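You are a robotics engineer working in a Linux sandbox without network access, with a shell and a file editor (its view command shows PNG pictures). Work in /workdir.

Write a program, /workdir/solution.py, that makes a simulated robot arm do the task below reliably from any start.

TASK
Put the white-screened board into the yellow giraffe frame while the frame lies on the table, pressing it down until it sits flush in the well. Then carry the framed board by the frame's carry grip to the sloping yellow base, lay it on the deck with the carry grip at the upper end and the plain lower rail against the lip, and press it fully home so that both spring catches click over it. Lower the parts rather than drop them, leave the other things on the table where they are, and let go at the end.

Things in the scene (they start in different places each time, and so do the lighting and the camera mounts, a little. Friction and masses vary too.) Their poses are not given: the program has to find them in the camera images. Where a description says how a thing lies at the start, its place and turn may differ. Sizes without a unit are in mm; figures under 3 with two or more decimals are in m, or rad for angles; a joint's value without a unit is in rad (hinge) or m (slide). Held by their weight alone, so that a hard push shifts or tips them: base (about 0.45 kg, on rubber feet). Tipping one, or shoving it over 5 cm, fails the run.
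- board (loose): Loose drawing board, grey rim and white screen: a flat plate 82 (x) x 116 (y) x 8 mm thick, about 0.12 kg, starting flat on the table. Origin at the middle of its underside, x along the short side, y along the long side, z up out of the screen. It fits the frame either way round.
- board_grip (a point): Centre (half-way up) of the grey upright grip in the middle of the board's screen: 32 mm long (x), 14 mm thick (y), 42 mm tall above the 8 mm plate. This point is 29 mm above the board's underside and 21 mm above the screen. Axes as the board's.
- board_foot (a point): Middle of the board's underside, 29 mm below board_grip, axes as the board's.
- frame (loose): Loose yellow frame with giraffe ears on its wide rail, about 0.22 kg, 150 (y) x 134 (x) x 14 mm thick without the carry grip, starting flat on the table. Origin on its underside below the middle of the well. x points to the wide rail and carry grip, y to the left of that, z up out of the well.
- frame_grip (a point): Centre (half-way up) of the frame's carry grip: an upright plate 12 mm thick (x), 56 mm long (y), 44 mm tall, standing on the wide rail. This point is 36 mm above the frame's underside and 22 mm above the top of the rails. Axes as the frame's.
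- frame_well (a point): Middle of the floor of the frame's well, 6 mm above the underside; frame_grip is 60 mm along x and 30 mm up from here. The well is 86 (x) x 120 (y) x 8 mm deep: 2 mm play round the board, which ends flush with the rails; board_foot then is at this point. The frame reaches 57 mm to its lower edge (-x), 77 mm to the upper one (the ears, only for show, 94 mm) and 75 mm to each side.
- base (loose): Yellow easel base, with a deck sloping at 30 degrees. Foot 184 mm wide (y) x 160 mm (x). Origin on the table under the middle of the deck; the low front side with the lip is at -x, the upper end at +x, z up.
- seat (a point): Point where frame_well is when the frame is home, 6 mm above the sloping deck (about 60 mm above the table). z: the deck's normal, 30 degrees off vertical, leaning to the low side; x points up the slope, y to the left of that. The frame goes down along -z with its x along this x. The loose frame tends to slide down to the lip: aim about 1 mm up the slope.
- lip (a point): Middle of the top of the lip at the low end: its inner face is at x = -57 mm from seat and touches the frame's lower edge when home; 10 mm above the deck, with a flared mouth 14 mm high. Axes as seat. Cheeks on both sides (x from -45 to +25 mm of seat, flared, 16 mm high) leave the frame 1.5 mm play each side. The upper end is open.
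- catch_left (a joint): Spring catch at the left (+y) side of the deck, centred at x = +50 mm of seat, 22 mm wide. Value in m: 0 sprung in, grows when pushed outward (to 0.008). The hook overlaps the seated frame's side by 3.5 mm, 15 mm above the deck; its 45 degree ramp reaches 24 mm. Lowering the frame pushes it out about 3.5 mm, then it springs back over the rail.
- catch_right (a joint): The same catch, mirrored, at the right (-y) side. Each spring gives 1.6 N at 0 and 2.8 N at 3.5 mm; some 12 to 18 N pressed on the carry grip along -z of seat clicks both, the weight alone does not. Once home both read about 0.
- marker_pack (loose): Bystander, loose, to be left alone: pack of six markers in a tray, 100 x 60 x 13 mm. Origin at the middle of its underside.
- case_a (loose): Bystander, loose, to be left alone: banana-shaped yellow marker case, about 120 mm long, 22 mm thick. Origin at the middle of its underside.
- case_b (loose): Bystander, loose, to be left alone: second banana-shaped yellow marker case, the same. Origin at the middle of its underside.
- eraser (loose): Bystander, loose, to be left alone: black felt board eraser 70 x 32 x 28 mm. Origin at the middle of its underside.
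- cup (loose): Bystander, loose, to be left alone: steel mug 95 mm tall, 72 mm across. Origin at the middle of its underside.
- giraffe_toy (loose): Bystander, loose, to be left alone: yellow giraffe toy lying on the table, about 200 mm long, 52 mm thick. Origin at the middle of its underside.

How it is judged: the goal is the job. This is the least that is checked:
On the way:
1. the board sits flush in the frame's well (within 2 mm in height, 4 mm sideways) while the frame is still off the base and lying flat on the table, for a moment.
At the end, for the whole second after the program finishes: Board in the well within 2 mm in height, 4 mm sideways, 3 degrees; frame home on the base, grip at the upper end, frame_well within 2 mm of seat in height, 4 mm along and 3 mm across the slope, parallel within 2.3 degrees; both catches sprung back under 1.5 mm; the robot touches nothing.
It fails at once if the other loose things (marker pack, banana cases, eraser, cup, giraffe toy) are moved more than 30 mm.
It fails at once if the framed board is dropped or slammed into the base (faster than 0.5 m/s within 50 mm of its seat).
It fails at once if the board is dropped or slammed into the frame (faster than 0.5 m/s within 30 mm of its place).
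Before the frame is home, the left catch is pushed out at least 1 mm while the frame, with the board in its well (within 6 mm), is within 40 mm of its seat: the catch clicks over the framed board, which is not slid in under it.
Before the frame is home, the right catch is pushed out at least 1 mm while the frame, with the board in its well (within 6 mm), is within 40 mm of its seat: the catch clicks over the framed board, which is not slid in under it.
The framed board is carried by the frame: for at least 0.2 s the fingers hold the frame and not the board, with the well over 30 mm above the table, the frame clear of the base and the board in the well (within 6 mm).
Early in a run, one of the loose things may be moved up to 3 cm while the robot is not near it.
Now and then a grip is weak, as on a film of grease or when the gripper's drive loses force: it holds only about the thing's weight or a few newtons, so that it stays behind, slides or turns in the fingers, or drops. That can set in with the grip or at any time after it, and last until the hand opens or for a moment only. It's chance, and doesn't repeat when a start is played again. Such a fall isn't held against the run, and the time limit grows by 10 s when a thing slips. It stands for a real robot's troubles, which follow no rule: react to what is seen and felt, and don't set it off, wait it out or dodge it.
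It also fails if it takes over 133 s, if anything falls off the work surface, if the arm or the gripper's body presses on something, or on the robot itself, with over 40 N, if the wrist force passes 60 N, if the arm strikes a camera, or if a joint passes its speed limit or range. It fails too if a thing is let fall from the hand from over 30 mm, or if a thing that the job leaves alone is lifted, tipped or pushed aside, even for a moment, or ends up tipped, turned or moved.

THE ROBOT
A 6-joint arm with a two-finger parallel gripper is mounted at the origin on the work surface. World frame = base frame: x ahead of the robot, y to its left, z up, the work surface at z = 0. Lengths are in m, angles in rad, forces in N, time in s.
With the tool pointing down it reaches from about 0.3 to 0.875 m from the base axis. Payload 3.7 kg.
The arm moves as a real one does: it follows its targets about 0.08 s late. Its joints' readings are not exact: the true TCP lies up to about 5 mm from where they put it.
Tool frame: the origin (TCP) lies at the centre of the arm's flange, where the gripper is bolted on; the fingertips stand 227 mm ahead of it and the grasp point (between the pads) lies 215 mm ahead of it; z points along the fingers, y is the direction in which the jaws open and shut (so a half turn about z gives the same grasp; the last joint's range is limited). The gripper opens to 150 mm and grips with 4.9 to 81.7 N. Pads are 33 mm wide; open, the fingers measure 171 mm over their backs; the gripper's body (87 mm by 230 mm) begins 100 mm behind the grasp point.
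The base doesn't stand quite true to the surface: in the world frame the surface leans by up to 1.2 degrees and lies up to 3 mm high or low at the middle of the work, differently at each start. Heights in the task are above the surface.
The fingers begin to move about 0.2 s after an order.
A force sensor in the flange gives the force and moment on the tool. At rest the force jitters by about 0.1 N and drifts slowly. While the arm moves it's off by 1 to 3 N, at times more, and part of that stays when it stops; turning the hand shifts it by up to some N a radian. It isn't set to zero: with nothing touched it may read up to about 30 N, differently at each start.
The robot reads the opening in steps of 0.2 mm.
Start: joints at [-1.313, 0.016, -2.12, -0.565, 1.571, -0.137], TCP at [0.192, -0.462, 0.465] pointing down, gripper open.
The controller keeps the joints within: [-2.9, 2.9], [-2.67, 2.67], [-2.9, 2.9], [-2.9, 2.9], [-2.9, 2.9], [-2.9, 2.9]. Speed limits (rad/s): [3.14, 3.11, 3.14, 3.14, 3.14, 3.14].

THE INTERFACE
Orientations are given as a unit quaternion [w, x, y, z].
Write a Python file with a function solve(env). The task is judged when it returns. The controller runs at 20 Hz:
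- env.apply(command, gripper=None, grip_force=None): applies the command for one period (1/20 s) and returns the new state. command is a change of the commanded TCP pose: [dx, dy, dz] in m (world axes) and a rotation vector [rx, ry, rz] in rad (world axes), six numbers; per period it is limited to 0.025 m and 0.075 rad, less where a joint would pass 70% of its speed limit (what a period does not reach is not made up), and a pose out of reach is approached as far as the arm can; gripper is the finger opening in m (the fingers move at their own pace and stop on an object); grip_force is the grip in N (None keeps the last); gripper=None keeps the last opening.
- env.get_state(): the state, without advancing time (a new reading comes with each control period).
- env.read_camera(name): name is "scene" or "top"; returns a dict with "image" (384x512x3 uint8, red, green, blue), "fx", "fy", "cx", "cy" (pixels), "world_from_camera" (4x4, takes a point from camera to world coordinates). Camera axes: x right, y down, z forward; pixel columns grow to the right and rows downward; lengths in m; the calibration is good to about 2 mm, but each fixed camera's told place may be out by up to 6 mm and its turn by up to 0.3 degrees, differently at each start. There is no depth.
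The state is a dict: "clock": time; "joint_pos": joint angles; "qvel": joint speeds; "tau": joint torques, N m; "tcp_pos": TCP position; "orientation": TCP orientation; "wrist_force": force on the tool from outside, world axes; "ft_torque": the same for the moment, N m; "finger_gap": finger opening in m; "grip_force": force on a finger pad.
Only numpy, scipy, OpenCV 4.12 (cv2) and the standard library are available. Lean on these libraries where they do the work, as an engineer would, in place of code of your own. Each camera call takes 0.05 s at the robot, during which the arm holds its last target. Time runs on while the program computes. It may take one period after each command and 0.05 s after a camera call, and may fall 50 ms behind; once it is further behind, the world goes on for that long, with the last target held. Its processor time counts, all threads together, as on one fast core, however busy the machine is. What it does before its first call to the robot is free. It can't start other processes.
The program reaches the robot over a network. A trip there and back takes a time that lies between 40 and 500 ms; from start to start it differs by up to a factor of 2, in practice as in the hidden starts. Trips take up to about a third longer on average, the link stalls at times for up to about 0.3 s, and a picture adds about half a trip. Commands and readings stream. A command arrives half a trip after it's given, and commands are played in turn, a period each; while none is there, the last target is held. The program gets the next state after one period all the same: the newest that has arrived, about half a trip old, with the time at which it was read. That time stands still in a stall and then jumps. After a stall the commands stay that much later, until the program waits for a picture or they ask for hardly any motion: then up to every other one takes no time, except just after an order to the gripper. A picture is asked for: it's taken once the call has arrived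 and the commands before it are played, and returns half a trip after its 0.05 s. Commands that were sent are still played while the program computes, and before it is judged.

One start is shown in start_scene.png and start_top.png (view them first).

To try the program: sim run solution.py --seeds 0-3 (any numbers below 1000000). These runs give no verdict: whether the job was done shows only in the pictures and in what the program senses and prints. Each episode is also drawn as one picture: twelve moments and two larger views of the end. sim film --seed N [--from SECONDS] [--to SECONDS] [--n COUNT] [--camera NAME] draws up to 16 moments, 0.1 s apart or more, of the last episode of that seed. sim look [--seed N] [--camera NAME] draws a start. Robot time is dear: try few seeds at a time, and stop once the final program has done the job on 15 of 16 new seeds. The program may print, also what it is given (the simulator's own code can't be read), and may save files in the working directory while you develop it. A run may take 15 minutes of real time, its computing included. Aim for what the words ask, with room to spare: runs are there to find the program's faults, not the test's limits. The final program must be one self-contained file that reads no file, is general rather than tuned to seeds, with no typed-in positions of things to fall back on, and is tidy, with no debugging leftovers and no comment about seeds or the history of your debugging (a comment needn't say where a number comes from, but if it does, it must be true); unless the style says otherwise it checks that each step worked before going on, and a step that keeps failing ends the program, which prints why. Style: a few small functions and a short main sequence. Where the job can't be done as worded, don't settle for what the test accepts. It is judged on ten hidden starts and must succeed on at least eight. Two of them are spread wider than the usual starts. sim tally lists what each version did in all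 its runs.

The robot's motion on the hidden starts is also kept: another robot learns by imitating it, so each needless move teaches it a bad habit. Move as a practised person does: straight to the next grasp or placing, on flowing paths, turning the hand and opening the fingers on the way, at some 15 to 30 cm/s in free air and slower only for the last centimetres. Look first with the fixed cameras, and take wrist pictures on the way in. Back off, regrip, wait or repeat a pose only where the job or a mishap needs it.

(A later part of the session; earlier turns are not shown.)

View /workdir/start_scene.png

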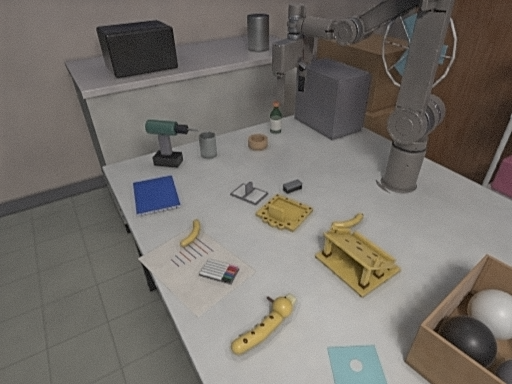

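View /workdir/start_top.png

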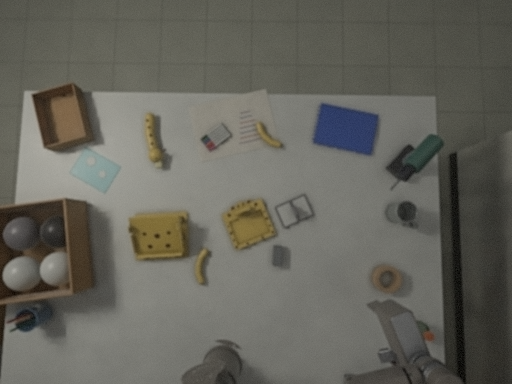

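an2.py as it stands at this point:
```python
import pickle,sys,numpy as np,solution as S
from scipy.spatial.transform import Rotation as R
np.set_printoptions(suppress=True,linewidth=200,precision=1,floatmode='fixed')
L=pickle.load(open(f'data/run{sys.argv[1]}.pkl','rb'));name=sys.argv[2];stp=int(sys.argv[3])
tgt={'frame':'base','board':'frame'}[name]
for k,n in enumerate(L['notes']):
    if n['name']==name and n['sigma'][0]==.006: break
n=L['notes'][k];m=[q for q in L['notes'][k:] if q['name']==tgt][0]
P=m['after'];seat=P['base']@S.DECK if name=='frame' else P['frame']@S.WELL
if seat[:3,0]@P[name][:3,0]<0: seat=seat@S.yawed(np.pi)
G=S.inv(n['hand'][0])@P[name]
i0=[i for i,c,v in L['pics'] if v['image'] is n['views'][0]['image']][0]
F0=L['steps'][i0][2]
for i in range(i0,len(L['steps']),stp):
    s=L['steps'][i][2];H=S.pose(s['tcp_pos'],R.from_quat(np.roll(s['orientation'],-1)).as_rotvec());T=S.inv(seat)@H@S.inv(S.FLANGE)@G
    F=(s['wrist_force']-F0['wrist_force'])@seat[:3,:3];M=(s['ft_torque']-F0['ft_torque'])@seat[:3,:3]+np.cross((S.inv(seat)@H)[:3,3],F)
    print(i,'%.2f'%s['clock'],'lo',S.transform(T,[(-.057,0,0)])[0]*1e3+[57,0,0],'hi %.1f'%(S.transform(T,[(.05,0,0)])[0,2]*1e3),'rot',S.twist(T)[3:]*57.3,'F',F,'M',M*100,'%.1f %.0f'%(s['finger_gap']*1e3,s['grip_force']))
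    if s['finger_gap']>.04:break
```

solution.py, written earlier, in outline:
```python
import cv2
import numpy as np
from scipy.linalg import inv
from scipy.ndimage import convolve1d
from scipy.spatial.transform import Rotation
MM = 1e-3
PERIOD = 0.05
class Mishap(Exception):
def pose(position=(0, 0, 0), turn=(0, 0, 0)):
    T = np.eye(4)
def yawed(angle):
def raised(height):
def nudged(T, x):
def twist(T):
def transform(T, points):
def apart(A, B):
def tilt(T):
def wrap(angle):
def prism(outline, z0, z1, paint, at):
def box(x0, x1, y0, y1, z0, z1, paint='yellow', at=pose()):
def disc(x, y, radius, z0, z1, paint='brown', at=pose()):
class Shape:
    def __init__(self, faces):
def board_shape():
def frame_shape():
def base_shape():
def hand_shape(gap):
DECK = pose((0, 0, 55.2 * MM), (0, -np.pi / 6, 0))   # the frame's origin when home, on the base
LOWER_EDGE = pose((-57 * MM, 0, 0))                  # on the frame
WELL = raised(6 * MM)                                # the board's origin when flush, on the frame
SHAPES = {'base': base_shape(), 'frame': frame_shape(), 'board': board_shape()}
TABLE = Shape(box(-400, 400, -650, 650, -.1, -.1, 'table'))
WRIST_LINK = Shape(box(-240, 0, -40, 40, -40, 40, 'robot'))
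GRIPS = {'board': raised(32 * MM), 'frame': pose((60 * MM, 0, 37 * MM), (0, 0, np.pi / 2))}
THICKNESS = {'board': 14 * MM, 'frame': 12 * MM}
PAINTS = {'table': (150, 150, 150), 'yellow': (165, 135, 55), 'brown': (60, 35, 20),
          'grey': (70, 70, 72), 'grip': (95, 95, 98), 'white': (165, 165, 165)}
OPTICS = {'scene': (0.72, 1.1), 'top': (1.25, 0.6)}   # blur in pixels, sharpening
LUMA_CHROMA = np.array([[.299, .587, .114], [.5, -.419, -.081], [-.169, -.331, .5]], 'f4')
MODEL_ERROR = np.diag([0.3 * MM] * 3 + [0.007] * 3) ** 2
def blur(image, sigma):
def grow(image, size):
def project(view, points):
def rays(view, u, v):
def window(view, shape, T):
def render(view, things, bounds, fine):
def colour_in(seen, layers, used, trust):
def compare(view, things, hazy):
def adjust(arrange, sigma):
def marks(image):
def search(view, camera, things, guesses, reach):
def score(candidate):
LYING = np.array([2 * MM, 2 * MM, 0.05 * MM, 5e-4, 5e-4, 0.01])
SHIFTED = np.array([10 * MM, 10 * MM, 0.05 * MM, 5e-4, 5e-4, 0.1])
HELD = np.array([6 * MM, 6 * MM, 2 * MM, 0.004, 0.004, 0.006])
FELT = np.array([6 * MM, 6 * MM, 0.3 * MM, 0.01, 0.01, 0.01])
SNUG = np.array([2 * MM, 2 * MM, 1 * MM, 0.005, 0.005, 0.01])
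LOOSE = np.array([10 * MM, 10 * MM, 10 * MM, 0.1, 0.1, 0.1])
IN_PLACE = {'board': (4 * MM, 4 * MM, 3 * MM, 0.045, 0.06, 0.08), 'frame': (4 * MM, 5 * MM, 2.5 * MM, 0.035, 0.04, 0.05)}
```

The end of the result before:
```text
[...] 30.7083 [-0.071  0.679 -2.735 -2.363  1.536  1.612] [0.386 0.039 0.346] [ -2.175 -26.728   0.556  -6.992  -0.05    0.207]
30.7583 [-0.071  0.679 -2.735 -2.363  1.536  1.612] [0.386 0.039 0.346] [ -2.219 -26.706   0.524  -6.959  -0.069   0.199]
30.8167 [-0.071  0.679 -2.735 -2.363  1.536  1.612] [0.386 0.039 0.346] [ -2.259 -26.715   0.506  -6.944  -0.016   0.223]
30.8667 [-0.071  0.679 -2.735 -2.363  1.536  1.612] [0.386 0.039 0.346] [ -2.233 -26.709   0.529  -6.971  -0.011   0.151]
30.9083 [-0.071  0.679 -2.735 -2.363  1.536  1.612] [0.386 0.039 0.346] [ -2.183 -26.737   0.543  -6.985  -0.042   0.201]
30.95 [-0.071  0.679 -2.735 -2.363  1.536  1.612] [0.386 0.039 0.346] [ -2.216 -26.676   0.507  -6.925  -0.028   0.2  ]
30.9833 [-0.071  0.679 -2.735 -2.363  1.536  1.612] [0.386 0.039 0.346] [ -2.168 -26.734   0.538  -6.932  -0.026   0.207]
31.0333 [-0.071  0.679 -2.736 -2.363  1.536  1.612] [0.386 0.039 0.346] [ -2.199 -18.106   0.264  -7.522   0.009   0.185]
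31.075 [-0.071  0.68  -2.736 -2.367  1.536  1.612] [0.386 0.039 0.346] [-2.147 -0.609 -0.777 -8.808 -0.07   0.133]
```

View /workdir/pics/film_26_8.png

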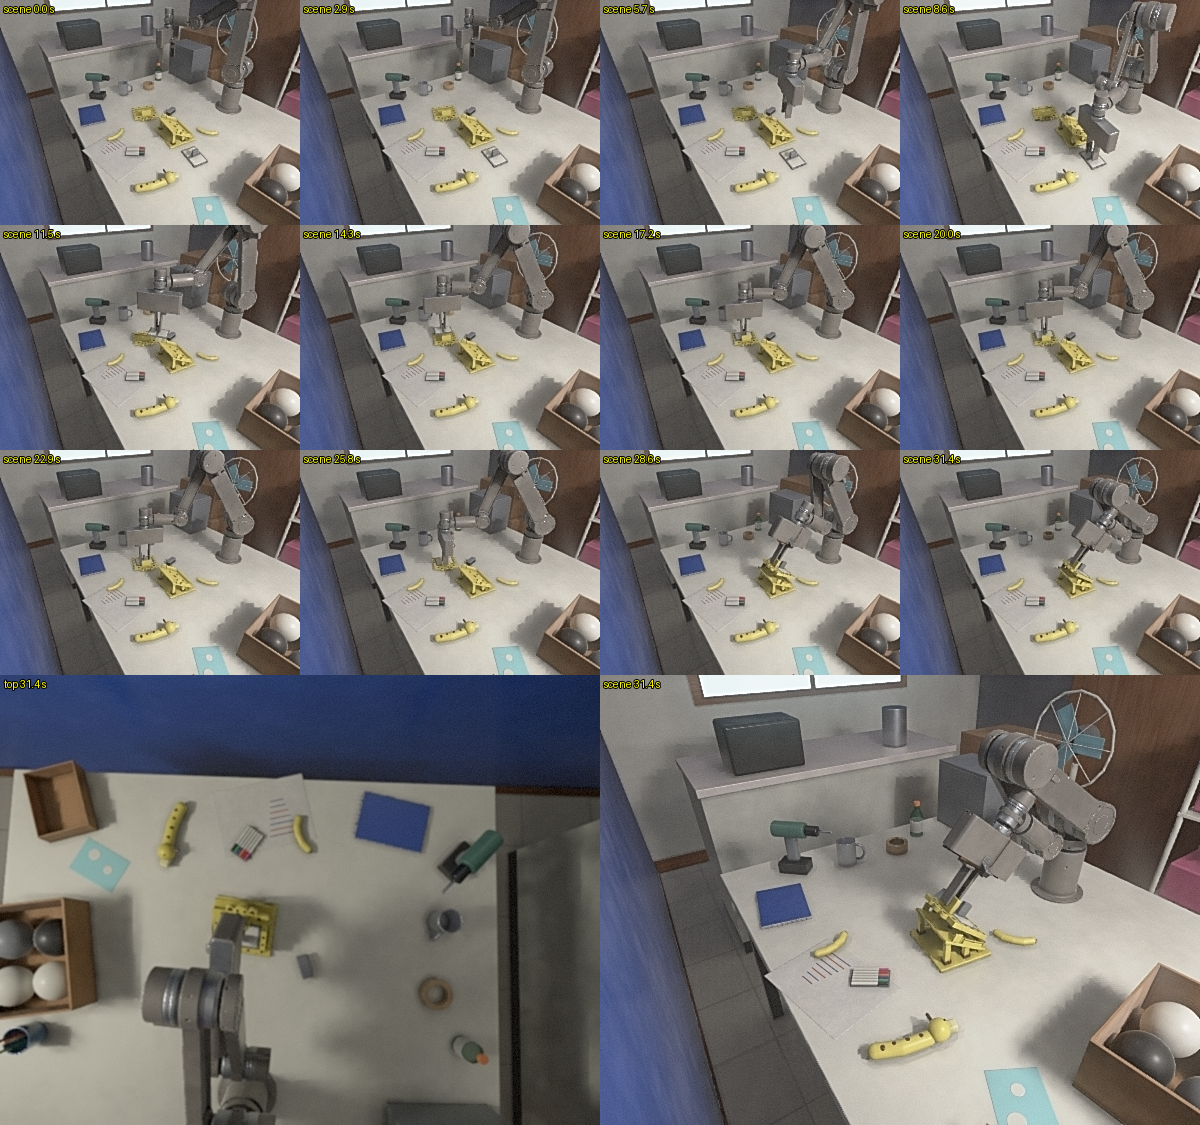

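```bash
cd /workdir && export OMP_NUM_THREADS=1 OPENBLAS_NUM_THREADS=1; cat > kin.py <<'E'
import pickle,numpy as np
from scipy.optimize import least_squares
from scipy.spatial.transform import Rotation as R
np.set_printoptions(suppress=True,linewidth=200,precision=4)
Q=[];P=[];O=[]
for s in [0,1,2,3,4,6,7,8,9,10]:
    L=pickle.load(open(f'data/run{s}.pkl','rb'))
    for x in L['steps'][::5]: Q.append(x[2]['joint_pos']);P.append(x[2]['tcp_pos']);O.append(x[2]['orientation'])
Q,P,O=map(np.array,(Q,P,O));M=R.from_quat(np.roll(O,-1,1)).as_matrix()
c,s=np.cos(Q[:,0]),np.sin(Q[:,0])
loc=lambda V:np.c_[c*V[:,0]+s*V[:,1],-s*V[:,0]+c*V[:,1],V[:,2]]
p=loc(P);z=loc(M[:,:,2])
a2=Q[:,1];a3=Q[:,1]-Q[:,2];a4=a3+Q[:,3]
def f(x):
    h,l2,l3,l4,l6,oy,ox=x
    return (np.c_[ox+l2*np.sin(a2)+l3*np.sin(a3)+l4*np.sin(a4),oy+0*a2,h+l2*np.cos(a2)+l3*np.cos(a3)+l4*np.cos(a4)]+l6*z-p).ravel()
r=least_squares(f,[.2,.4,.4,.1,.1,0,0]);print(r.x,np.abs(r.fun).max())
E
python3 kin.py; sim film --seed 8 --from 30.9 --to 31.4 --n 4 --camera scene; sim help 2>&1 | head -30
```

```text
[0.2746 0.4156 0.3268 0.2126 0.0499 0.0682 0.    ] 4.440892098500626e-16
picture: /workdir/pics/part_3_8.png
usage: sim [-h] {run,look,film,tally} ...
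sim: error: argument op: invalid choice: 'help' (choose from 'run', 'look', 'film', 'tally')
```

View /workdir/pics/part_3_8.png

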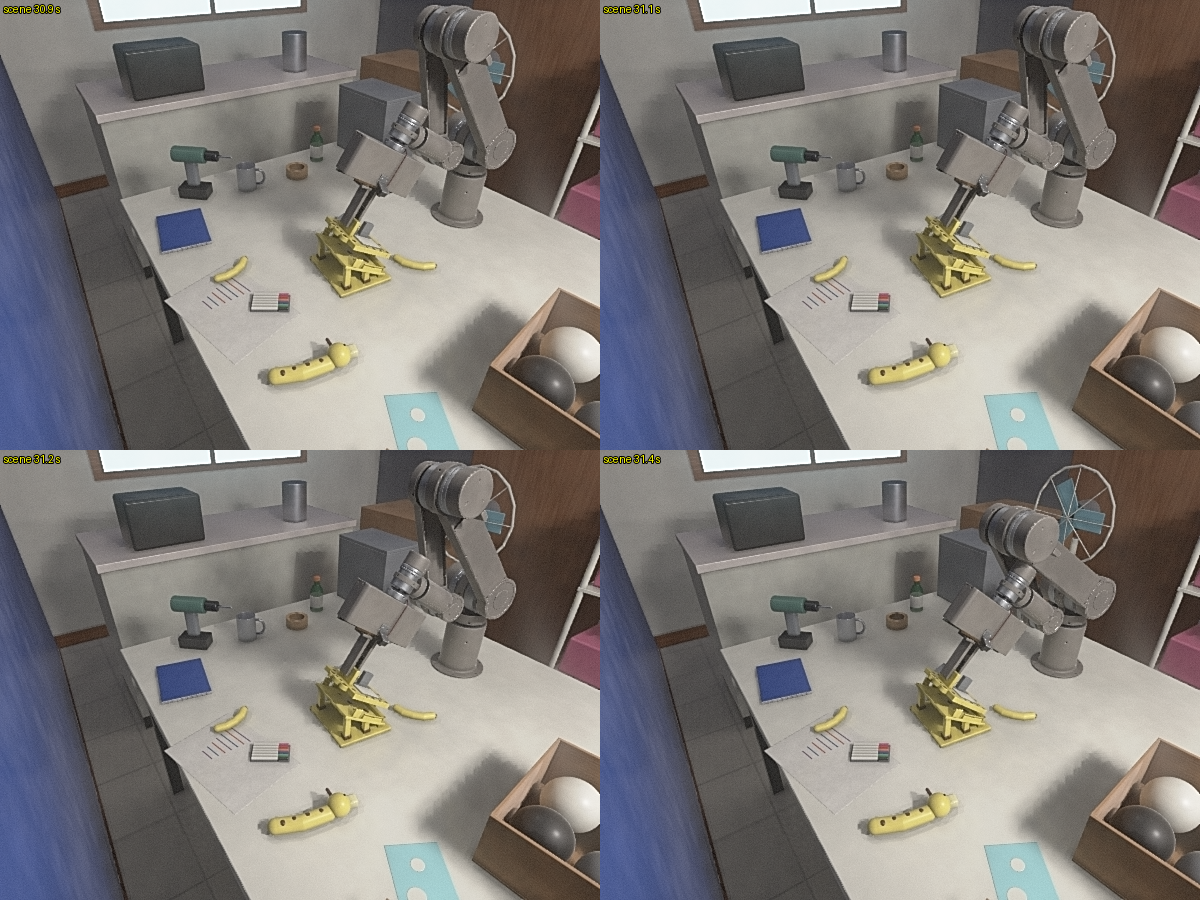

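```bash
cd /workdir && export OMP_NUM_THREADS=1 OPENBLAS_NUM_THREADS=1; cat > ik.py <<'E'
import numpy as np, solution as S
np.set_printoptions(suppress=True,linewidth=200,precision=2)
h,l2,l3,l4,l6,oy=0.2746,0.4156,0.3268,0.2126,0.0499,0.0682
def ik(hand):
    T=hand@S.FLANGE; z=T[:3,2]; w=T[:3,3]-l6*z
    q1=np.arctan2(w[1],w[0])-np.arcsin(oy/np.hypot(*w[:2]))
    Rz=S.yawed(-q1)[:3,:3]; w=Rz@w; z=Rz@z
    a4=np.arctan2(z[0],z[2])%(2*np.pi)-np.pi/2
    r,u=w[0]-l4*np.sin(a4),w[2]-h-l4*np.cos(a4)
    d2=r*r+u*u; q3=-np.arccos(np.clip((d2-l2*l2-l3*l3)/(2*l2*l3),-1,1))
    q2=np.arctan2(r,u)-np.arctan2(l3*np.sin(-q3),l2+l3*np.cos(q3))
    return np.array([q1,q2,q3,a4-(q2-q3)])
if __name__=='__main__':
  G=S.GRIPS['frame']
  for x,y,yaw in [(.481,.025,-.12),(.481,.24,0),(.434,.238,-.11),(.44,-.09,0),(.47,.08,0),(.42,0,0),(.40,0,0),(.52,0,0),(.56,0,0)]:
    seat=S.pose((x,y,0),(0,0,yaw))@S.DECK; p=S.lower_frame(seat,G)
    print(x,y,'hover',ik(seat@S.raised(.046)@G)[1:],'34',ik(p(.034))[1:],'25',ik(p(.025))[1:],'15',ik(p(.015))[1:],'home',ik(seat@G)[1:],'retreat',ik(seat@S.raised(.09)@G)[1:])
E
python3 ik.py; ls data pics | head -80; cat t7.py
```

```text
0.481 0.025 hover [ 0.7  -2.74 -2.39] 34 [ 1.11 -2.74 -2.98] 25 [ 1.13 -2.72 -2.98] 15 [ 0.98 -2.7  -2.72] home [ 0.87 -2.66 -2.48] retreat [ 0.49 -2.79 -2.23]
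0.481 0.24 hover [ 0.61 -2.53 -2.06] 34 [ 0.9  -2.55 -2.52] 25 [ 0.93 -2.53 -2.53] 15 [ 0.83 -2.51 -2.33] home [ 0.77 -2.47 -2.16] retreat [ 0.44 -2.57 -1.92]
0.434 0.238 hover [ 0.58 -2.64 -2.09] 34 [ 0.91 -2.66 -2.57] 25 [ 0.94 -2.64 -2.59] 15 [ 0.84 -2.62 -2.4 ] home [ 0.77 -2.58 -2.23] retreat [ 0.38 -2.66 -1.9 ]
0.44 -0.09 hover [ 0.74 -2.87 -2.5 ] 34 [ 1.3  -2.89 -3.24] 25 [ 1.3  -2.86 -3.21] 15 [ 1.09 -2.83 -2.9 ] home [ 0.92 -2.78 -2.61] retreat [ 0.45 -2.9  -2.25]
0.47 0.08 hover [ 0.71 -2.76 -2.42] 34 [ 1.13 -2.76 -3.02] 25 [ 1.15 -2.74 -3.01] 15 [ 1.   -2.72 -2.75] home [ 0.88 -2.67 -2.51] retreat [ 0.49 -2.81 -2.25]
0.42 0 hover [ 1.01 -2.99 -2.94] 34 [ 1.64 -2.98 -3.72] 25 [ 1.59 -2.94 -3.64] 15 [ 1.34 -2.92 -3.29] home [ 1.11 -2.87 -2.92] retreat [ 0.76 -3.06 -2.76]
0.4 0 hover [ 1.48 -3.14 -3.56] 34 [ 2.12 -3.09 -4.32] 25 [ 1.91 -3.02 -4.04] 15 [ 1.63 -3.01 -3.66] home [ 1.29 -2.95 -3.18] retreat [ 0.92 -3.14 -3.  ]
0.52 0 hover [ 0.65 -2.63 -2.22] 34 [ 1.   -2.64 -2.76] 25 [ 1.02 -2.62 -2.76] 15 [ 0.9  -2.59 -2.52] home [ 0.81 -2.55 -2.31] retreat [ 0.46 -2.68 -2.09]
0.56 0 hover [ 0.64 -2.5  -2.09] 34 [ 0.93 -2.52 -2.56] 25 [ 0.95 -2.5  -2.57] 15 [ 0.85 -2.47 -2.36] home [ 0.79 -2.42 -2.16] retreat [ 0.47 -2.56 -1.98]
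data:
run0.pkl
run1.pkl
run10.pkl
run2.pkl
run3.pkl
run4.pkl
run5.pkl
run6.pkl
run7.pkl
run8.pkl
run9.pkl
s0.pkl
s1.pkl
s2.pkl
s3.pkl
s4.pkl
s5.pkl
s6.pkl
s7.pkl
s8.pkl
s9.pkl

pics:
film_11_0.png
film_13_0.png
film_13_1.png
film_17_1.png
film_17_2.png
film_17_3.png
film_17_4.png
film_20_2.png
film_20_3.png
film_20_4.png
film_26_10.png
film_26_5.png
film_26_6.png
film_26_7.png
film_26_8.png
film_26_9.png
look_1.png
look_10.png
look_11.png
look_12.png
look_13.png
look_14.png
look_15.png
look_16.png
look_17.png
look_18.png
look_19.png
look_2.png
look_20.png
look_21.png
look_22.png
look_23.png
look_24.png
look_25.png
look_26.png
look_27.png
look_28.png
look_29.png
look_3.png
look_30.png
look_31.png
look_32.png
look_33.png
look_34.png
look_35.png
look_36.png
look_37.png
look_38.png
look_39.png
look_4.png
look_40.png
look_41.png
look_42.png
look_43.png
look_44.png
look_45.png
import solution as S,pickle,time,numpy as np,cv2
d=pickle.load(open('data/s5.pkl','rb'));out=[]
for i in range(100,160):
    im=cv2.imread(f'pics/look_{i-87}.png')
    w=S.World.__new__(S.World);v=dict(d['top'][0],image=im[...,::-1],name='top');v['marks']=S.marks(v['image'])
    w.views=[v];w.cameras={'top':v['world_from_camera']};w.table=S.pose((.55,0,0));w.parts={};w.hand=[]
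    t=time.time()
    for n in S.SHAPES:w.parts[n]=w.detect(n)
    t=time.time()-t
    ms=w.dbg[-3:]
    print(i,round(t,2),ms,[S.twist(T)[[0,1,5]].round(2).tolist() for T in w.parts.values()])
    for n,T in w.parts.items():
        p=S.project(v,S.transform(S.inv(w.cameras['top'])@T,[(0,0,.02),(.09,0,.02)])).astype(int)
        cv2.arrowedLine(im,tuple(p[0]),tuple(p[1]),{'base':(0,0,255),'frame':(255,0,0),'board':(0,255,0)}[n],1)
    out.append(im[120:290,75:400])
cv2.imwrite('z.png',np.vstack([np.hstack(out[i:i+6]) for i in range(0,60,6)]))
```

```bash
cd /workdir && export OMP_NUM_THREADS=1 OPENBLAS_NUM_THREADS=1; cat > t7.py <<'E'
import solution as S,pickle,time,numpy as np,cv2,ik
d=pickle.load(open('data/s5.pkl','rb'));out=[]
for i in range(100,160):
    im=cv2.imread(f'pics/look_{i-87}.png')
    w=S.World(None);v=dict(d['top'][0],image=im[...,::-1],name='top');v['marks']=S.marks(v['image'])
    w.views=[v];w.cameras={'top':v['world_from_camera']};w.table=S.pose((.55,0,0))
    for n in S.SHAPES:_,w.parts[n]=w.detect(n)
    out.append((i,w.parts))
pickle.dump(out,open('data/looks.pkl','wb'))
G=S.GRIPS['frame']
for i,P in sorted(out,key=lambda o:ik.ik(o[1]['base']@S.DECK@G)[2]):
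    seat=P['base']@S.DECK
    print(i,[S.twist(T)[[0,1,5]].round(2).tolist() for T in P.values()],'hover',ik.ik(seat@S.raised(.046)@G)[2:],'swing',ik.ik(S.lower_frame(seat,G)(.03))[2:])
E
python3 t7.py
```

```text
130 [[0.45, -0.09, 0.1], [0.55, -0.36, 1.32], [0.53, -0.48, -1.84]] hover [-2.84 -2.38] swing [-2.87 -3.09]
132 [[0.47, 0.08, 0.24], [0.41, 0.29, 1.52], [0.53, -0.36, 0.44]] hover [-2.77 -2.4 ] swing [-2.77 -3.02]
119 [[0.49, 0.05, 0.18], [0.56, -0.28, -2.8], [0.53, 0.26, 1.33]] hover [-2.72 -2.33] swing [-2.73 -2.92]
106 [[0.45, 0.19, 0.09], [0.61, -0.34, 2.33], [0.54, -0.09, 2.15]] hover [-2.71 -2.33] swing [-2.71 -2.89]
158 [[0.43, -0.25, -0.21], [0.52, 0.3, -0.36], [0.57, 0.12, 1.26]] hover [-2.67 -2.14] swing [-2.7  -2.69]
104 [[0.5, -0.08, -0.0], [0.5, -0.29, -1.05], [0.53, 0.24, 0.32]] hover [-2.68 -2.24] swing [-2.69 -2.8 ]
112 [[0.52, -0.01, 0.13], [0.54, -0.25, -2.12], [0.54, 0.31, 1.95]] hover [-2.64 -2.2 ] swing [-2.66 -2.74]
131 [[0.51, -0.12, 0.06], [0.49, 0.21, -0.32], [0.5, -0.33, 0.47]] hover [-2.61 -2.1 ] swing [-2.64 -2.61]
134 [[0.42, -0.31, -0.08], [0.62, -0.05, 3.07], [0.61, 0.25, -0.12]] hover [-2.58 -1.87] swing [-2.64 -2.34]
143 [[0.48, 0.22, 0.15], [0.46, -0.31, -2.13], [0.59, 0.04, 2.15]] hover [-2.59 -2.18] swing [-2.6  -2.69]
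145 [[0.44, -0.29, -0.04], [0.42, 0.15, 1.85], [0.63, -0.12, 2.72]] hover [-2.57 -1.87] swing [-2.62 -2.33]
139 [[0.51, -0.14, -0.23], [0.55, 0.08, 2.64], [0.64, 0.26, 2.88]] hover [-2.59 -2.18] swing [-2.6  -2.69]
147 [[0.52, -0.14, -0.19], [0.5, -0.37, 0.46], [0.53, 0.3, 1.39]] hover [-2.58 -2.16] swing [-2.6  -2.67]
151 [[0.52, 0.12, 0.18], [0.59, -0.09, -0.09], [0.4, -0.25, 1.74]] hover [-2.58 -2.18] swing [-2.59 -2.69]
109 [[0.53, -0.06, -0.03], [0.45, 0.31, 1.9], [0.63, -0.33, 1.5]] hover [-2.57 -2.14] swing [-2.59 -2.65]
102 [[0.45, 0.27, -0.08], [0.53, -0.23, 1.09], [0.48, 0.02, 2.44]] hover [-2.55 -1.99] swing [-2.56 -2.44]
117 [[0.48, -0.27, -0.11], [0.55, 0.02, -0.74], [0.51, 0.27, 1.61]] hover [-2.53 -1.95] swing [-2.56 -2.42]
133 [[0.43, -0.32, 0.09], [0.58, 0.22, 1.48], [0.47, 0.08, 1.21]] hover [-2.49 -1.65] swing [-2.55 -2.01]
157 [[0.44, 0.3, -0.24], [0.63, -0.08, 2.24], [0.52, -0.35, 1.82]] hover [-2.47 -1.76] swing [-2.5  -2.13]
137 [[0.54, -0.13, 0.16], [0.45, -0.4, 1.6], [0.46, 0.19, 2.33]] hover [-2.5  -1.93] swing [-2.54 -2.39]
128 [[0.55, 0.03, -0.09], [0.62, 0.3, -1.15], [0.59, -0.2, 1.01]] hover [-2.51 -2.11] swing [-2.52 -2.59]
108 [[0.46, -0.31, -0.08], [0.45, -0.1, 0.89], [0.54, 0.35, 0.07]] hover [-2.49 -1.84] swing [-2.53 -2.27]
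113 [[0.47, 0.28, 0.05], [0.46, -0.29, 3.11], [0.52, 0.01, 1.39]] hover [-2.49 -2.  ] swing [-2.49 -2.44]
125 [[0.53, -0.19, 0.13], [0.52, 0.22, 2.81], [0.57, 0.02, 0.75]] hover [-2.47 -1.85] swing [-2.51 -2.28]
118 [[0.47, -0.3, 0.16], [0.65, -0.08, -2.03], [0.46, 0.18, 0.51]] hover [-2.44 -1.61] swing [-2.5  -1.96]
121 [[0.45, -0.33, 0.08], [0.58, -0.08, -2.28], [0.58, 0.16, 1.53]] hover [-2.44 -1.62] swing [-2.5  -1.97]
144 [[0.48, 0.28, 0.08], [0.64, -0.13, -2.69], [0.42, -0.04, 0.87]] hover [-2.47 -2.  ] swing [-2.48 -2.45]
135 [[0.46, 0.31, -0.18], [0.53, -0.28, 1.11], [0.52, -0.03, 0.47]] hover [-2.41 -1.76] swing [-2.43 -2.14]
127 [[0.58, -0.02, -0.18], [0.56, 0.25, 1.04], [0.47, -0.24, 1.95]] hover [-2.42 -2.02] swing [-2.43 -2.46]
126 [[0.59, -0.03, -0.21], [0.47, -0.21, -2.5], [0.53, 0.23, 1.06]] hover [-2.41 -2.01] swing [-2.42 -2.45]
129 [[0.47, -0.34, 0.24], [0.55, 0.15, 2.53], [0.45, -0.03, 1.86]] hover [-2.34 -1.44] swing [-2.4  -1.71]
110 [[0.59, -0.02, -0.13], [0.5, 0.27, 0.8], [0.44, -0.19, 0.95]] hover [-2.4 -2. ] swing [-2.41 -2.44]
111 [[0.6, -0.03, 0.1], [0.56, 0.33, -0.35], [0.52, -0.33, 1.45]] hover [-2.38 -1.95] swing [-2.4  -2.38]
100 [[0.59, -0.09, -0.1], [0.58, 0.15, 0.51], [0.58, -0.29, 0.19]] hover [-2.38 -1.97] swing [-2.4  -2.41]
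107 [[0.56, 0.19, -0.15], [0.52, -0.07, 2.65], [0.48, -0.3, 1.16]] hover [-2.36 -1.89] swing [-2.37 -2.3 ]
159 [[0.55, 0.23, -0.21], [0.49, -0.07, 0.3], [0.44, -0.33, 0.27]] hover [-2.33 -1.81] swing [-2.35 -2.2 ]
140 [[0.61, -0.05, 0.08], [0.4, -0.34, 2.37], [0.63, 0.17, 2.25]] hover [-2.35 -1.92] swing [-2.37 -2.34]
154 [[0.56, 0.23, 0.21], [0.54, -0.0, -1.76], [0.47, -0.36, 0.92]] hover [-2.34 -1.95] swing [-2.35 -2.37]
122 [[0.62, -0.07, 0.07], [0.56, 0.2, -0.25], [0.49, -0.19, 0.5]] hover [-2.3  -1.87] swing [-2.33 -2.29]
155 [[0.56, 0.26, 0.11], [0.6, -0.31, -2.98], [0.48, 0.07, 0.71]] hover [-2.3  -1.89] swing [-2.31 -2.3 ]
124 [[0.59, -0.2, -0.18], [0.67, 0.13, -2.07], [0.44, -0.01, 2.59]] hover [-2.3  -1.88] swing [-2.32 -2.3 ]
103 [[0.63, -0.02, 0.12], [0.52, 0.17, -3.04], [0.68, -0.22, 1.08]] hover [-2.29 -1.87] swing [-2.31 -2.28]
142 [[0.63, -0.03, 0.14], [0.44, -0.18, 0.48], [0.51, 0.3, 1.73]] hover [-2.28 -1.85] swing [-2.3  -2.26]
150 [[0.63, -0.09, 0.02], [0.43, 0.26, -0.07], [0.6, -0.36, 1.0]] hover [-2.27 -1.85] swing [-2.29 -2.26]
141 [[0.56, -0.3, -0.06], [0.59, 0.24, 1.05], [0.53, -0.1, 1.71]] hover [-2.26 -1.73] swing [-2.29 -2.11]
148 [[0.61, 0.2, 0.26], [0.53, -0.31, -0.82], [0.53, -0.05, 0.34]] hover [-2.26 -1.88] swing [-2.27 -2.29]
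123 [[0.54, -0.33, -0.14], [0.56, 0.03, -0.51], [0.43, 0.13, 2.7]] hover [-2.24 -1.74] swing [-2.28 -2.12]
120 [[0.58, -0.27, -0.02], [0.64, 0.02, 1.91], [0.6, 0.35, 1.07]] hover [-2.23 -1.73] swing [-2.27 -2.1 ]
114 [[0.56, -0.33, -0.28], [0.5, 0.13, -0.26], [0.52, -0.03, 1.41]] hover [-2.23 -1.8 ] swing [-2.26 -2.2 ]
153 [[0.57, -0.3, -0.16], [0.45, 0.09, 0.15], [0.67, 0.18, 2.65]] hover [-2.23 -1.77] swing [-2.26 -2.16]
156 [[0.6, 0.21, -0.04], [0.46, -0.41, 1.3], [0.56, -0.13, 0.66]] hover [-2.23 -1.83] swing [-2.24 -2.22]
105 [[0.58, -0.27, 0.09], [0.64, 0.13, 2.22], [0.46, -0.11, 1.49]] hover [-2.22 -1.65] swing [-2.26 -2.01]
152 [[0.64, 0.11, 0.08], [0.63, -0.22, -2.66], [0.5, 0.31, 3.01]] hover [-2.23 -1.86] swing [-2.24 -2.26]
116 [[0.6, 0.23, -0.15], [0.59, 0.03, -1.44], [0.63, -0.28, 2.03]] hover [-2.2  -1.75] swing [-2.21 -2.12]
101 [[0.64, 0.15, 0.06], [0.58, -0.13, 0.6], [0.48, -0.39, 1.19]] hover [-2.2  -1.84] swing [-2.22 -2.23]
149 [[0.52, -0.39, -0.21], [0.55, 0.25, 3.01], [0.42, 0.02, 1.96]] hover [-2.19 -1.69] swing [-2.22 -2.06]
146 [[0.61, 0.27, -0.11], [0.48, -0.24, 0.31], [0.48, 0.05, 0.39]] hover [-2.13 -1.7 ] swing [-2.15 -2.06]
136 [[0.65, -0.2, -0.18], [0.42, 0.25, -0.42], [0.63, 0.05, 0.34]] hover [-2.14 -1.77] swing [-2.16 -2.15]
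138 [[0.62, 0.26, -0.11], [0.49, -0.0, -0.73], [0.54, -0.23, 1.4]] hover [-2.1  -1.68] swing [-2.12 -2.04]
115 [[0.63, 0.29, -0.15], [0.64, -0.15, -2.53], [0.44, 0.02, 2.38]] hover [-2.03 -1.6 ] swing [-2.05 -1.94]
```

```bash
cd /workdir && export OMP_NUM_THREADS=1 OPENBLAS_NUM_THREADS=1; python3 - <<'E'
import pickle,numpy as np,cv2
rows=[]
for s in [8,9,7,10]:
    L=pickle.load(open(f'data/run{s}.pkl','rb'))
    n=[n for n in L['notes'] if n['name']=='frame' and n['sigma'][0]==.006][0]
    rows.append(np.hstack([v['image'][90:330,110:420,::-1] for v in n['views']]))
    print([v['world_from_camera'][:3,3] for v in n['views']])
cv2.imwrite('z.png',cv2.resize(np.vstack([np.hstack(rows[:2]),np.hstack(rows[2:])]),None,fx=1.5,fy=1.5))
E
python3 an2.py 9 frame 4; python3 an2.py 10 frame 4
```

View /workdir/z.png

```text
[array([1.07530276, 0.69935087, 0.73727082]), array([ 0.47717689, -0.10971693,  1.22840207])]
[array([1.05444956, 0.71127309, 0.74127345]), array([ 0.46367797, -0.11208294,  1.2375053 ])]
[array([1.02405112, 0.66949938, 0.76152105]), array([ 0.42207525, -0.14940469,  1.21609767])]
[array([1.05044058, 0.69799188, 0.76713283]), array([ 0.49039639, -0.13937634,  1.24497959])]
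426 31.85 lo [ 0.4  0.1 41.1] hi 41.3 rot [-0.1 -0.1 -0.2] F [0.0 0.0 0.0] M [0.0 0.0 0.0] 11.9 55
430 32.40 lo [ 0.4  0.1 41.1] hi 41.3 rot [-0.1 -0.1 -0.2] F [-0.2  0.1  0.1] M [-3.0 -4.9 -0.3] 11.9 55
434 32.63 lo [ 0.4  0.1 41.1] hi 41.3 rot [-0.1 -0.1 -0.2] F [-0.2 -0.0  0.2] M [ 0.5 -6.1  0.3] 11.9 55
438 32.78 lo [ 0.4  0.1 41.1] hi 41.3 rot [-0.1 -0.1 -0.2] F [-0.4 -0.2  0.0] M [ 4.6 -8.8 -0.9] 11.9 55
442 33.02 lo [ 4.9  0.2 35.9] hi 40.9 rot [ 0.0 -2.7 -0.4] F [ 0.3 -0.0 -1.0] M [ 1.1 29.5 -0.8] 11.9 55
446 33.23 lo [ 4.9 -0.6 14.9] hi 30.4 rot [-0.0 -8.3 -0.1] F [ 0.1 -0.6 -1.5] M [16.4 37.8 -3.6] 11.9 55
450 33.39 lo [ 2.4 -1.7  4.6] hi 22.2 rot [-0.2 -9.5  0.2] F [-1.6 -1.5  1.0] M [14.0 23.8 12.7] 11.9 55
454 33.63 lo [ 5.3 -0.4  5.5] hi 23.6 rot [-0.0 -9.7  0.1] F [ 0.2 -1.8  0.8] M [ 1.3 35.1  8.1] 11.9 55
458 33.82 lo [ 5.2 -0.3  5.7] hi 22.3 rot [ 0.0 -8.9  0.1] F [ 0.3 -2.0  1.1] M [ 8.4 37.6  6.1] 11.9 55
462 33.98 lo [ 5.0 -0.4  5.6] hi 20.8 rot [ 0.0 -8.2  0.1] F [-0.0 -2.1  2.2] M [14.2 14.1  6.1] 11.9 55
466 34.22 lo [ 5.0 -0.0  5.8] hi 19.3 rot [ 0.1 -7.2  0.1] F [-0.4 -2.6  4.8] M [47.5 -1.7  0.6] 11.9 55
470 34.42 lo [4.7 0.2 5.7] hi 18.4 rot [ 0.1 -6.8  0.1] F [ 0.7 -3.2  9.9] M [ 83.0 -12.9  -8.5] 11.9 55
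474 34.63 lo [ 3.3 -0.6  5.0] hi 15.9 rot [-0.0 -5.8  0.1] F [-0.1 -2.1  3.7] M [17.6 11.5 -4.1] 11.9 55
478 34.83 lo [ 3.4 -0.5  5.1] hi 14.6 rot [-0.0 -5.1  0.1] F [ 0.1 -2.7  3.4] M [31.7 23.7 -6.2] 11.9 55
482 35.02 lo [ 3.5 -0.4  5.3] hi 13.9 rot [-0.0 -4.6  0.1] F [ 0.5 -2.2  3.7] M [23.7 17.2 -8.8] 11.9 55
486 35.23 lo [ 3.5 -0.1  5.4] hi 12.9 rot [ 0.0 -4.0  0.1] F [-0.5 -2.4  7.0] M [ 31.0 -18.2  -8.0] 11.9 55
490 35.41 lo [ 3.2 -0.1  5.4] hi 11.4 rot [ 0.0 -3.2  0.1] F [-0.6 -1.9  6.1] M [ 47.3 -27.5  -6.0] 11.9 55
494 35.62 lo [3.4 0.1 5.7] hi 10.2 rot [ 0.1 -2.4  0.1] F [-0.7 -2.2  9.3] M [ 73.5 -30.8  -6.4] 11.9 55
498 35.80 lo [ 2.6 -0.9  5.1] hi 8.6 rot [-0.1 -1.9  0.1] F [ 0.7 -1.6  1.2] M [  5.2   2.6 -11.5] 11.9 55
502 36.02 lo [ 2.1 -0.9  4.9] hi 6.9 rot [-0.1 -1.1  0.1] F [-0.7 -1.5  1.4] M [ -5.5 -17.5  -8.3] 11.9 55
506 36.23 lo [ 2.3 -0.6  5.2] hi 5.7 rot [-0.0 -0.3  0.1] F [-0.4 -1.6  0.6] M [-3.6  8.6 -8.1] 11.9 55
510 36.42 lo [ 2.5 -0.5  5.1] hi 5.1 rot [-0.0 -0.0  0.1] F [-0.9 -1.9  1.2] M [  1.5   0.9 -10.4] 11.9 55
514 36.62 lo [ 2.9 -0.3  3.8] hi 3.9 rot [ 0.0 -0.0  0.1] F [-0.3 -4.2  7.2] M [ 42.2   5.6 -10.9] 11.9 55
518 36.83 lo [3.7 0.1 2.3] hi 2.6 rot [ 0.1 -0.2  0.1] F [ 1.0 -5.0 12.3] M [ 89.3   9.1 -26.2] 11.9 55
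522 37.03 lo [4.0 0.4 1.8] hi 2.2 rot [ 0.1 -0.2  0.1] F [ 1.0 -4.8 13.3] M [ 86.9   5.7 -25.6] 11.9 55
526 37.23 lo [4.2 0.4 1.3] hi 1.8 rot [ 0.1 -0.2  0.1] F [ 0.9 -5.7 15.4] M [ 95.0  -6.1 -25.2] 11.9 55
530 37.42 lo [4.5 0.4 0.1] hi 0.9 rot [ 0.1 -0.4  0.0] F [ 3.8 -7.4 16.4] M [ 98.5  -2.7 -39.7] 11.9 55
534 37.63 lo [ 4.5  0.2 -1.0] hi 0.0 rot [ 0.1 -0.6 -0.0] F [ 5.6 -8.1 17.3] M [107.7  -8.3 -51.6] 11.9 55
538 37.83 lo [ 4.5  0.2 -1.2] hi -0.1 rot [ 0.1 -0.6 -0.0] F [ 5.8 -8.3 17.4] M [109.2  -8.4 -51.3] 11.9 55
542 38.01 lo [ 1.7  0.3 -2.3] hi -1.9 rot [ 0.1 -0.2  0.0] F [ 2.2 -0.0  2.4] M [-0.0 15.4 -1.4] 26.9 0
546 38.23 lo [-0.0 -0.4 -2.9] hi -2.8 rot [ 0.0 -0.0  0.1] F [2.1 0.1 2.2] M [-2.1 14.1 -0.1] 43.7 0
356 24.49 lo [ 16.5 -12.9  39.9] hi 40.1 rot [-0.0 -0.1 -0.2] F [0.0 0.0 0.0] M [0.0 0.0 0.0] 11.9 55
360 25.68 lo [ 16.5 -12.9  39.9] hi 40.1 rot [-0.0 -0.1 -0.2] F [-0.2  0.1 -0.1] M [-0.7 -7.4  0.9] 11.9 55
364 25.88 lo [ 16.5 -12.9  39.9] hi 40.1 rot [-0.0 -0.1 -0.2] F [-0.4  0.1 -0.1] M [ -2.2 -12.9  -0.1] 11.9 55
368 26.07 lo [ 17.8 -12.6  39.7] hi 40.7 rot [-0.0 -0.5 -0.2] F [ 0.7  0.7 -0.2] M [-20.3  20.3   6.5] 11.9 55
372 26.24 lo [17.6 -8.5 33.1] hi 40.9 rot [ 0.0 -4.2 -0.2] F [-0.1  0.2  1.0] M [-10.7 -12.2  -2.1] 11.9 55
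376 26.48 lo [ 1.7 -0.2  8.6] hi 25.2 rot [ 0.1 -8.9  0.1] F [ 1.1  1.6 -0.1] M [-25.0 -13.6  32.8] 11.9 55
380 26.68 lo [3.7 0.4 5.7] hi 23.8 rot [ 0.1 -9.7  0.1] F [-0.0  0.3 -0.0] M [-8.6 34.0 -1.5] 11.9 55
384 26.85 lo [4.6 0.6 5.9] hi 23.9 rot [ 0.1 -9.7  0.1] F [-1.0  0.6 -0.0] M [-19.6   2.4  -1.7] 11.9 55
388 27.08 lo [4.7 0.6 6.0] hi 22.2 rot [ 0.1 -8.7  0.0] F [-1.4  0.8  3.1] M [-13.0  -6.1  -0.0] 11.9 55
392 27.27 lo [4.7 0.4 6.1] hi 20.7 rot [ 0.1 -7.9  0.0] F [-0.9  1.0  7.0] M [-29.7 -11.5   0.8] 11.9 55
396 27.48 lo [4.5 0.5 6.0] hi 19.0 rot [ 0.1 -7.0  0.0] F [-1.1  1.1 10.4] M [-12.3 -29.6   3.3] 11.9 55
400 27.68 lo [3.9 0.0 5.7] hi 17.1 rot [ 0.1 -6.1 -0.0] F [-0.6  1.0  8.9] M [-68.4 -18.7  -1.8] 11.9 55
404 27.88 lo [2.5 0.4 5.1] hi 14.9 rot [ 0.1 -5.2  0.0] F [0.3 1.0 1.7] M [-2.8  7.5  8.1] 11.9 55
408 28.07 lo [2.6 0.3 5.3] hi 13.6 rot [ 0.1 -4.4  0.0] F [-0.7  1.3  1.1] M [-10.3   9.1   9.8] 11.9 55
412 28.28 lo [2.7 0.3 5.5] hi 12.2 rot [ 0.1 -3.6 -0.0] F [0.1 1.3 1.5] M [-7.9 12.1  8.0] 11.9 55
416 28.48 lo [2.6 0.3 5.5] hi 10.6 rot [ 0.1 -2.7 -0.0] F [-0.4  1.8  1.3] M [-23.6  -8.1  13.7] 11.9 55
420 28.68 lo [2.4 0.3 5.5] hi 9.0 rot [ 0.1 -1.9 -0.0] F [-0.6  1.6  0.6] M [-16.5 -11.5  13.0] 11.9 55
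424 28.84 lo [2.2 0.2 5.5] hi 7.9 rot [ 0.1 -1.3 -0.0] F [-0.3  1.4  1.2] M [ -8.8 -17.5   9.9] 11.9 55
428 29.06 lo [2.0 0.2 5.5] hi 6.3 rot [ 0.1 -0.4 -0.0] F [-0.7  1.3  0.9] M [ -7.3 -28.3   9.4] 11.9 55
432 29.24 lo [2.3 0.2 5.3] hi 5.4 rot [ 0.1 -0.1 -0.0] F [-1.9  0.8  0.5] M [  2.6 -19.1   4.1] 11.9 55
436 29.48 lo [2.1 0.2 3.5] hi 3.5 rot [ 0.1 -0.0 -0.0] F [-0.2  1.3  1.3] M [-10.1 -20.5   8.8] 11.9 55
440 29.68 lo [1.7 0.5 1.5] hi 1.5 rot [ 0.1  0.0 -0.0] F [-0.8  2.9  0.5] M [-12.7 -24.9  12.8] 11.9 55
444 29.88 lo [1.8 0.3 0.4] hi 0.4 rot [ 0.1 -0.0  0.0] F [-0.5  0.1  4.5] M [26.1  0.7 -1.3] 11.9 55
448 30.07 lo [ 2.3  0.3 -0.7] hi -0.1 rot [ 0.1 -0.3 -0.0] F [-0.6 -1.4 17.7] M [ 50.1 -24.7 -14.6] 11.9 55
452 30.26 lo [ 2.7  0.4 -1.3] hi -0.3 rot [ 0.2 -0.5 -0.0] F [ 0.0 -1.2 22.9] M [ 47.5 -40.8 -13.5] 11.9 55
456 30.48 lo [ 2.7  0.4 -1.3] hi -0.3 rot [ 0.2 -0.5 -0.0] F [ 0.1 -1.2 22.9] M [ 47.6 -34.7 -15.2] 11.9 55
460 30.68 lo [ 2.7  0.4 -1.3] hi -0.3 rot [ 0.2 -0.5 -0.0] F [-0.0 -1.3 22.9] M [ 49.0 -38.2 -15.4] 11.9 55
464 30.88 lo [ 1.3 -0.0 -2.1] hi -1.5 rot [ 0.1 -0.3 -0.0] F [1.8 0.1 3.1] M [-5.5 -1.3  3.8] 22.8 0
468 31.08 lo [-0.3 -0.2 -2.7] hi -2.5 rot [ 0.1 -0.1 -0.0] F [1.6 1.1 3.4] M [-30.4  -9.7   9.6] 43.4 0
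```

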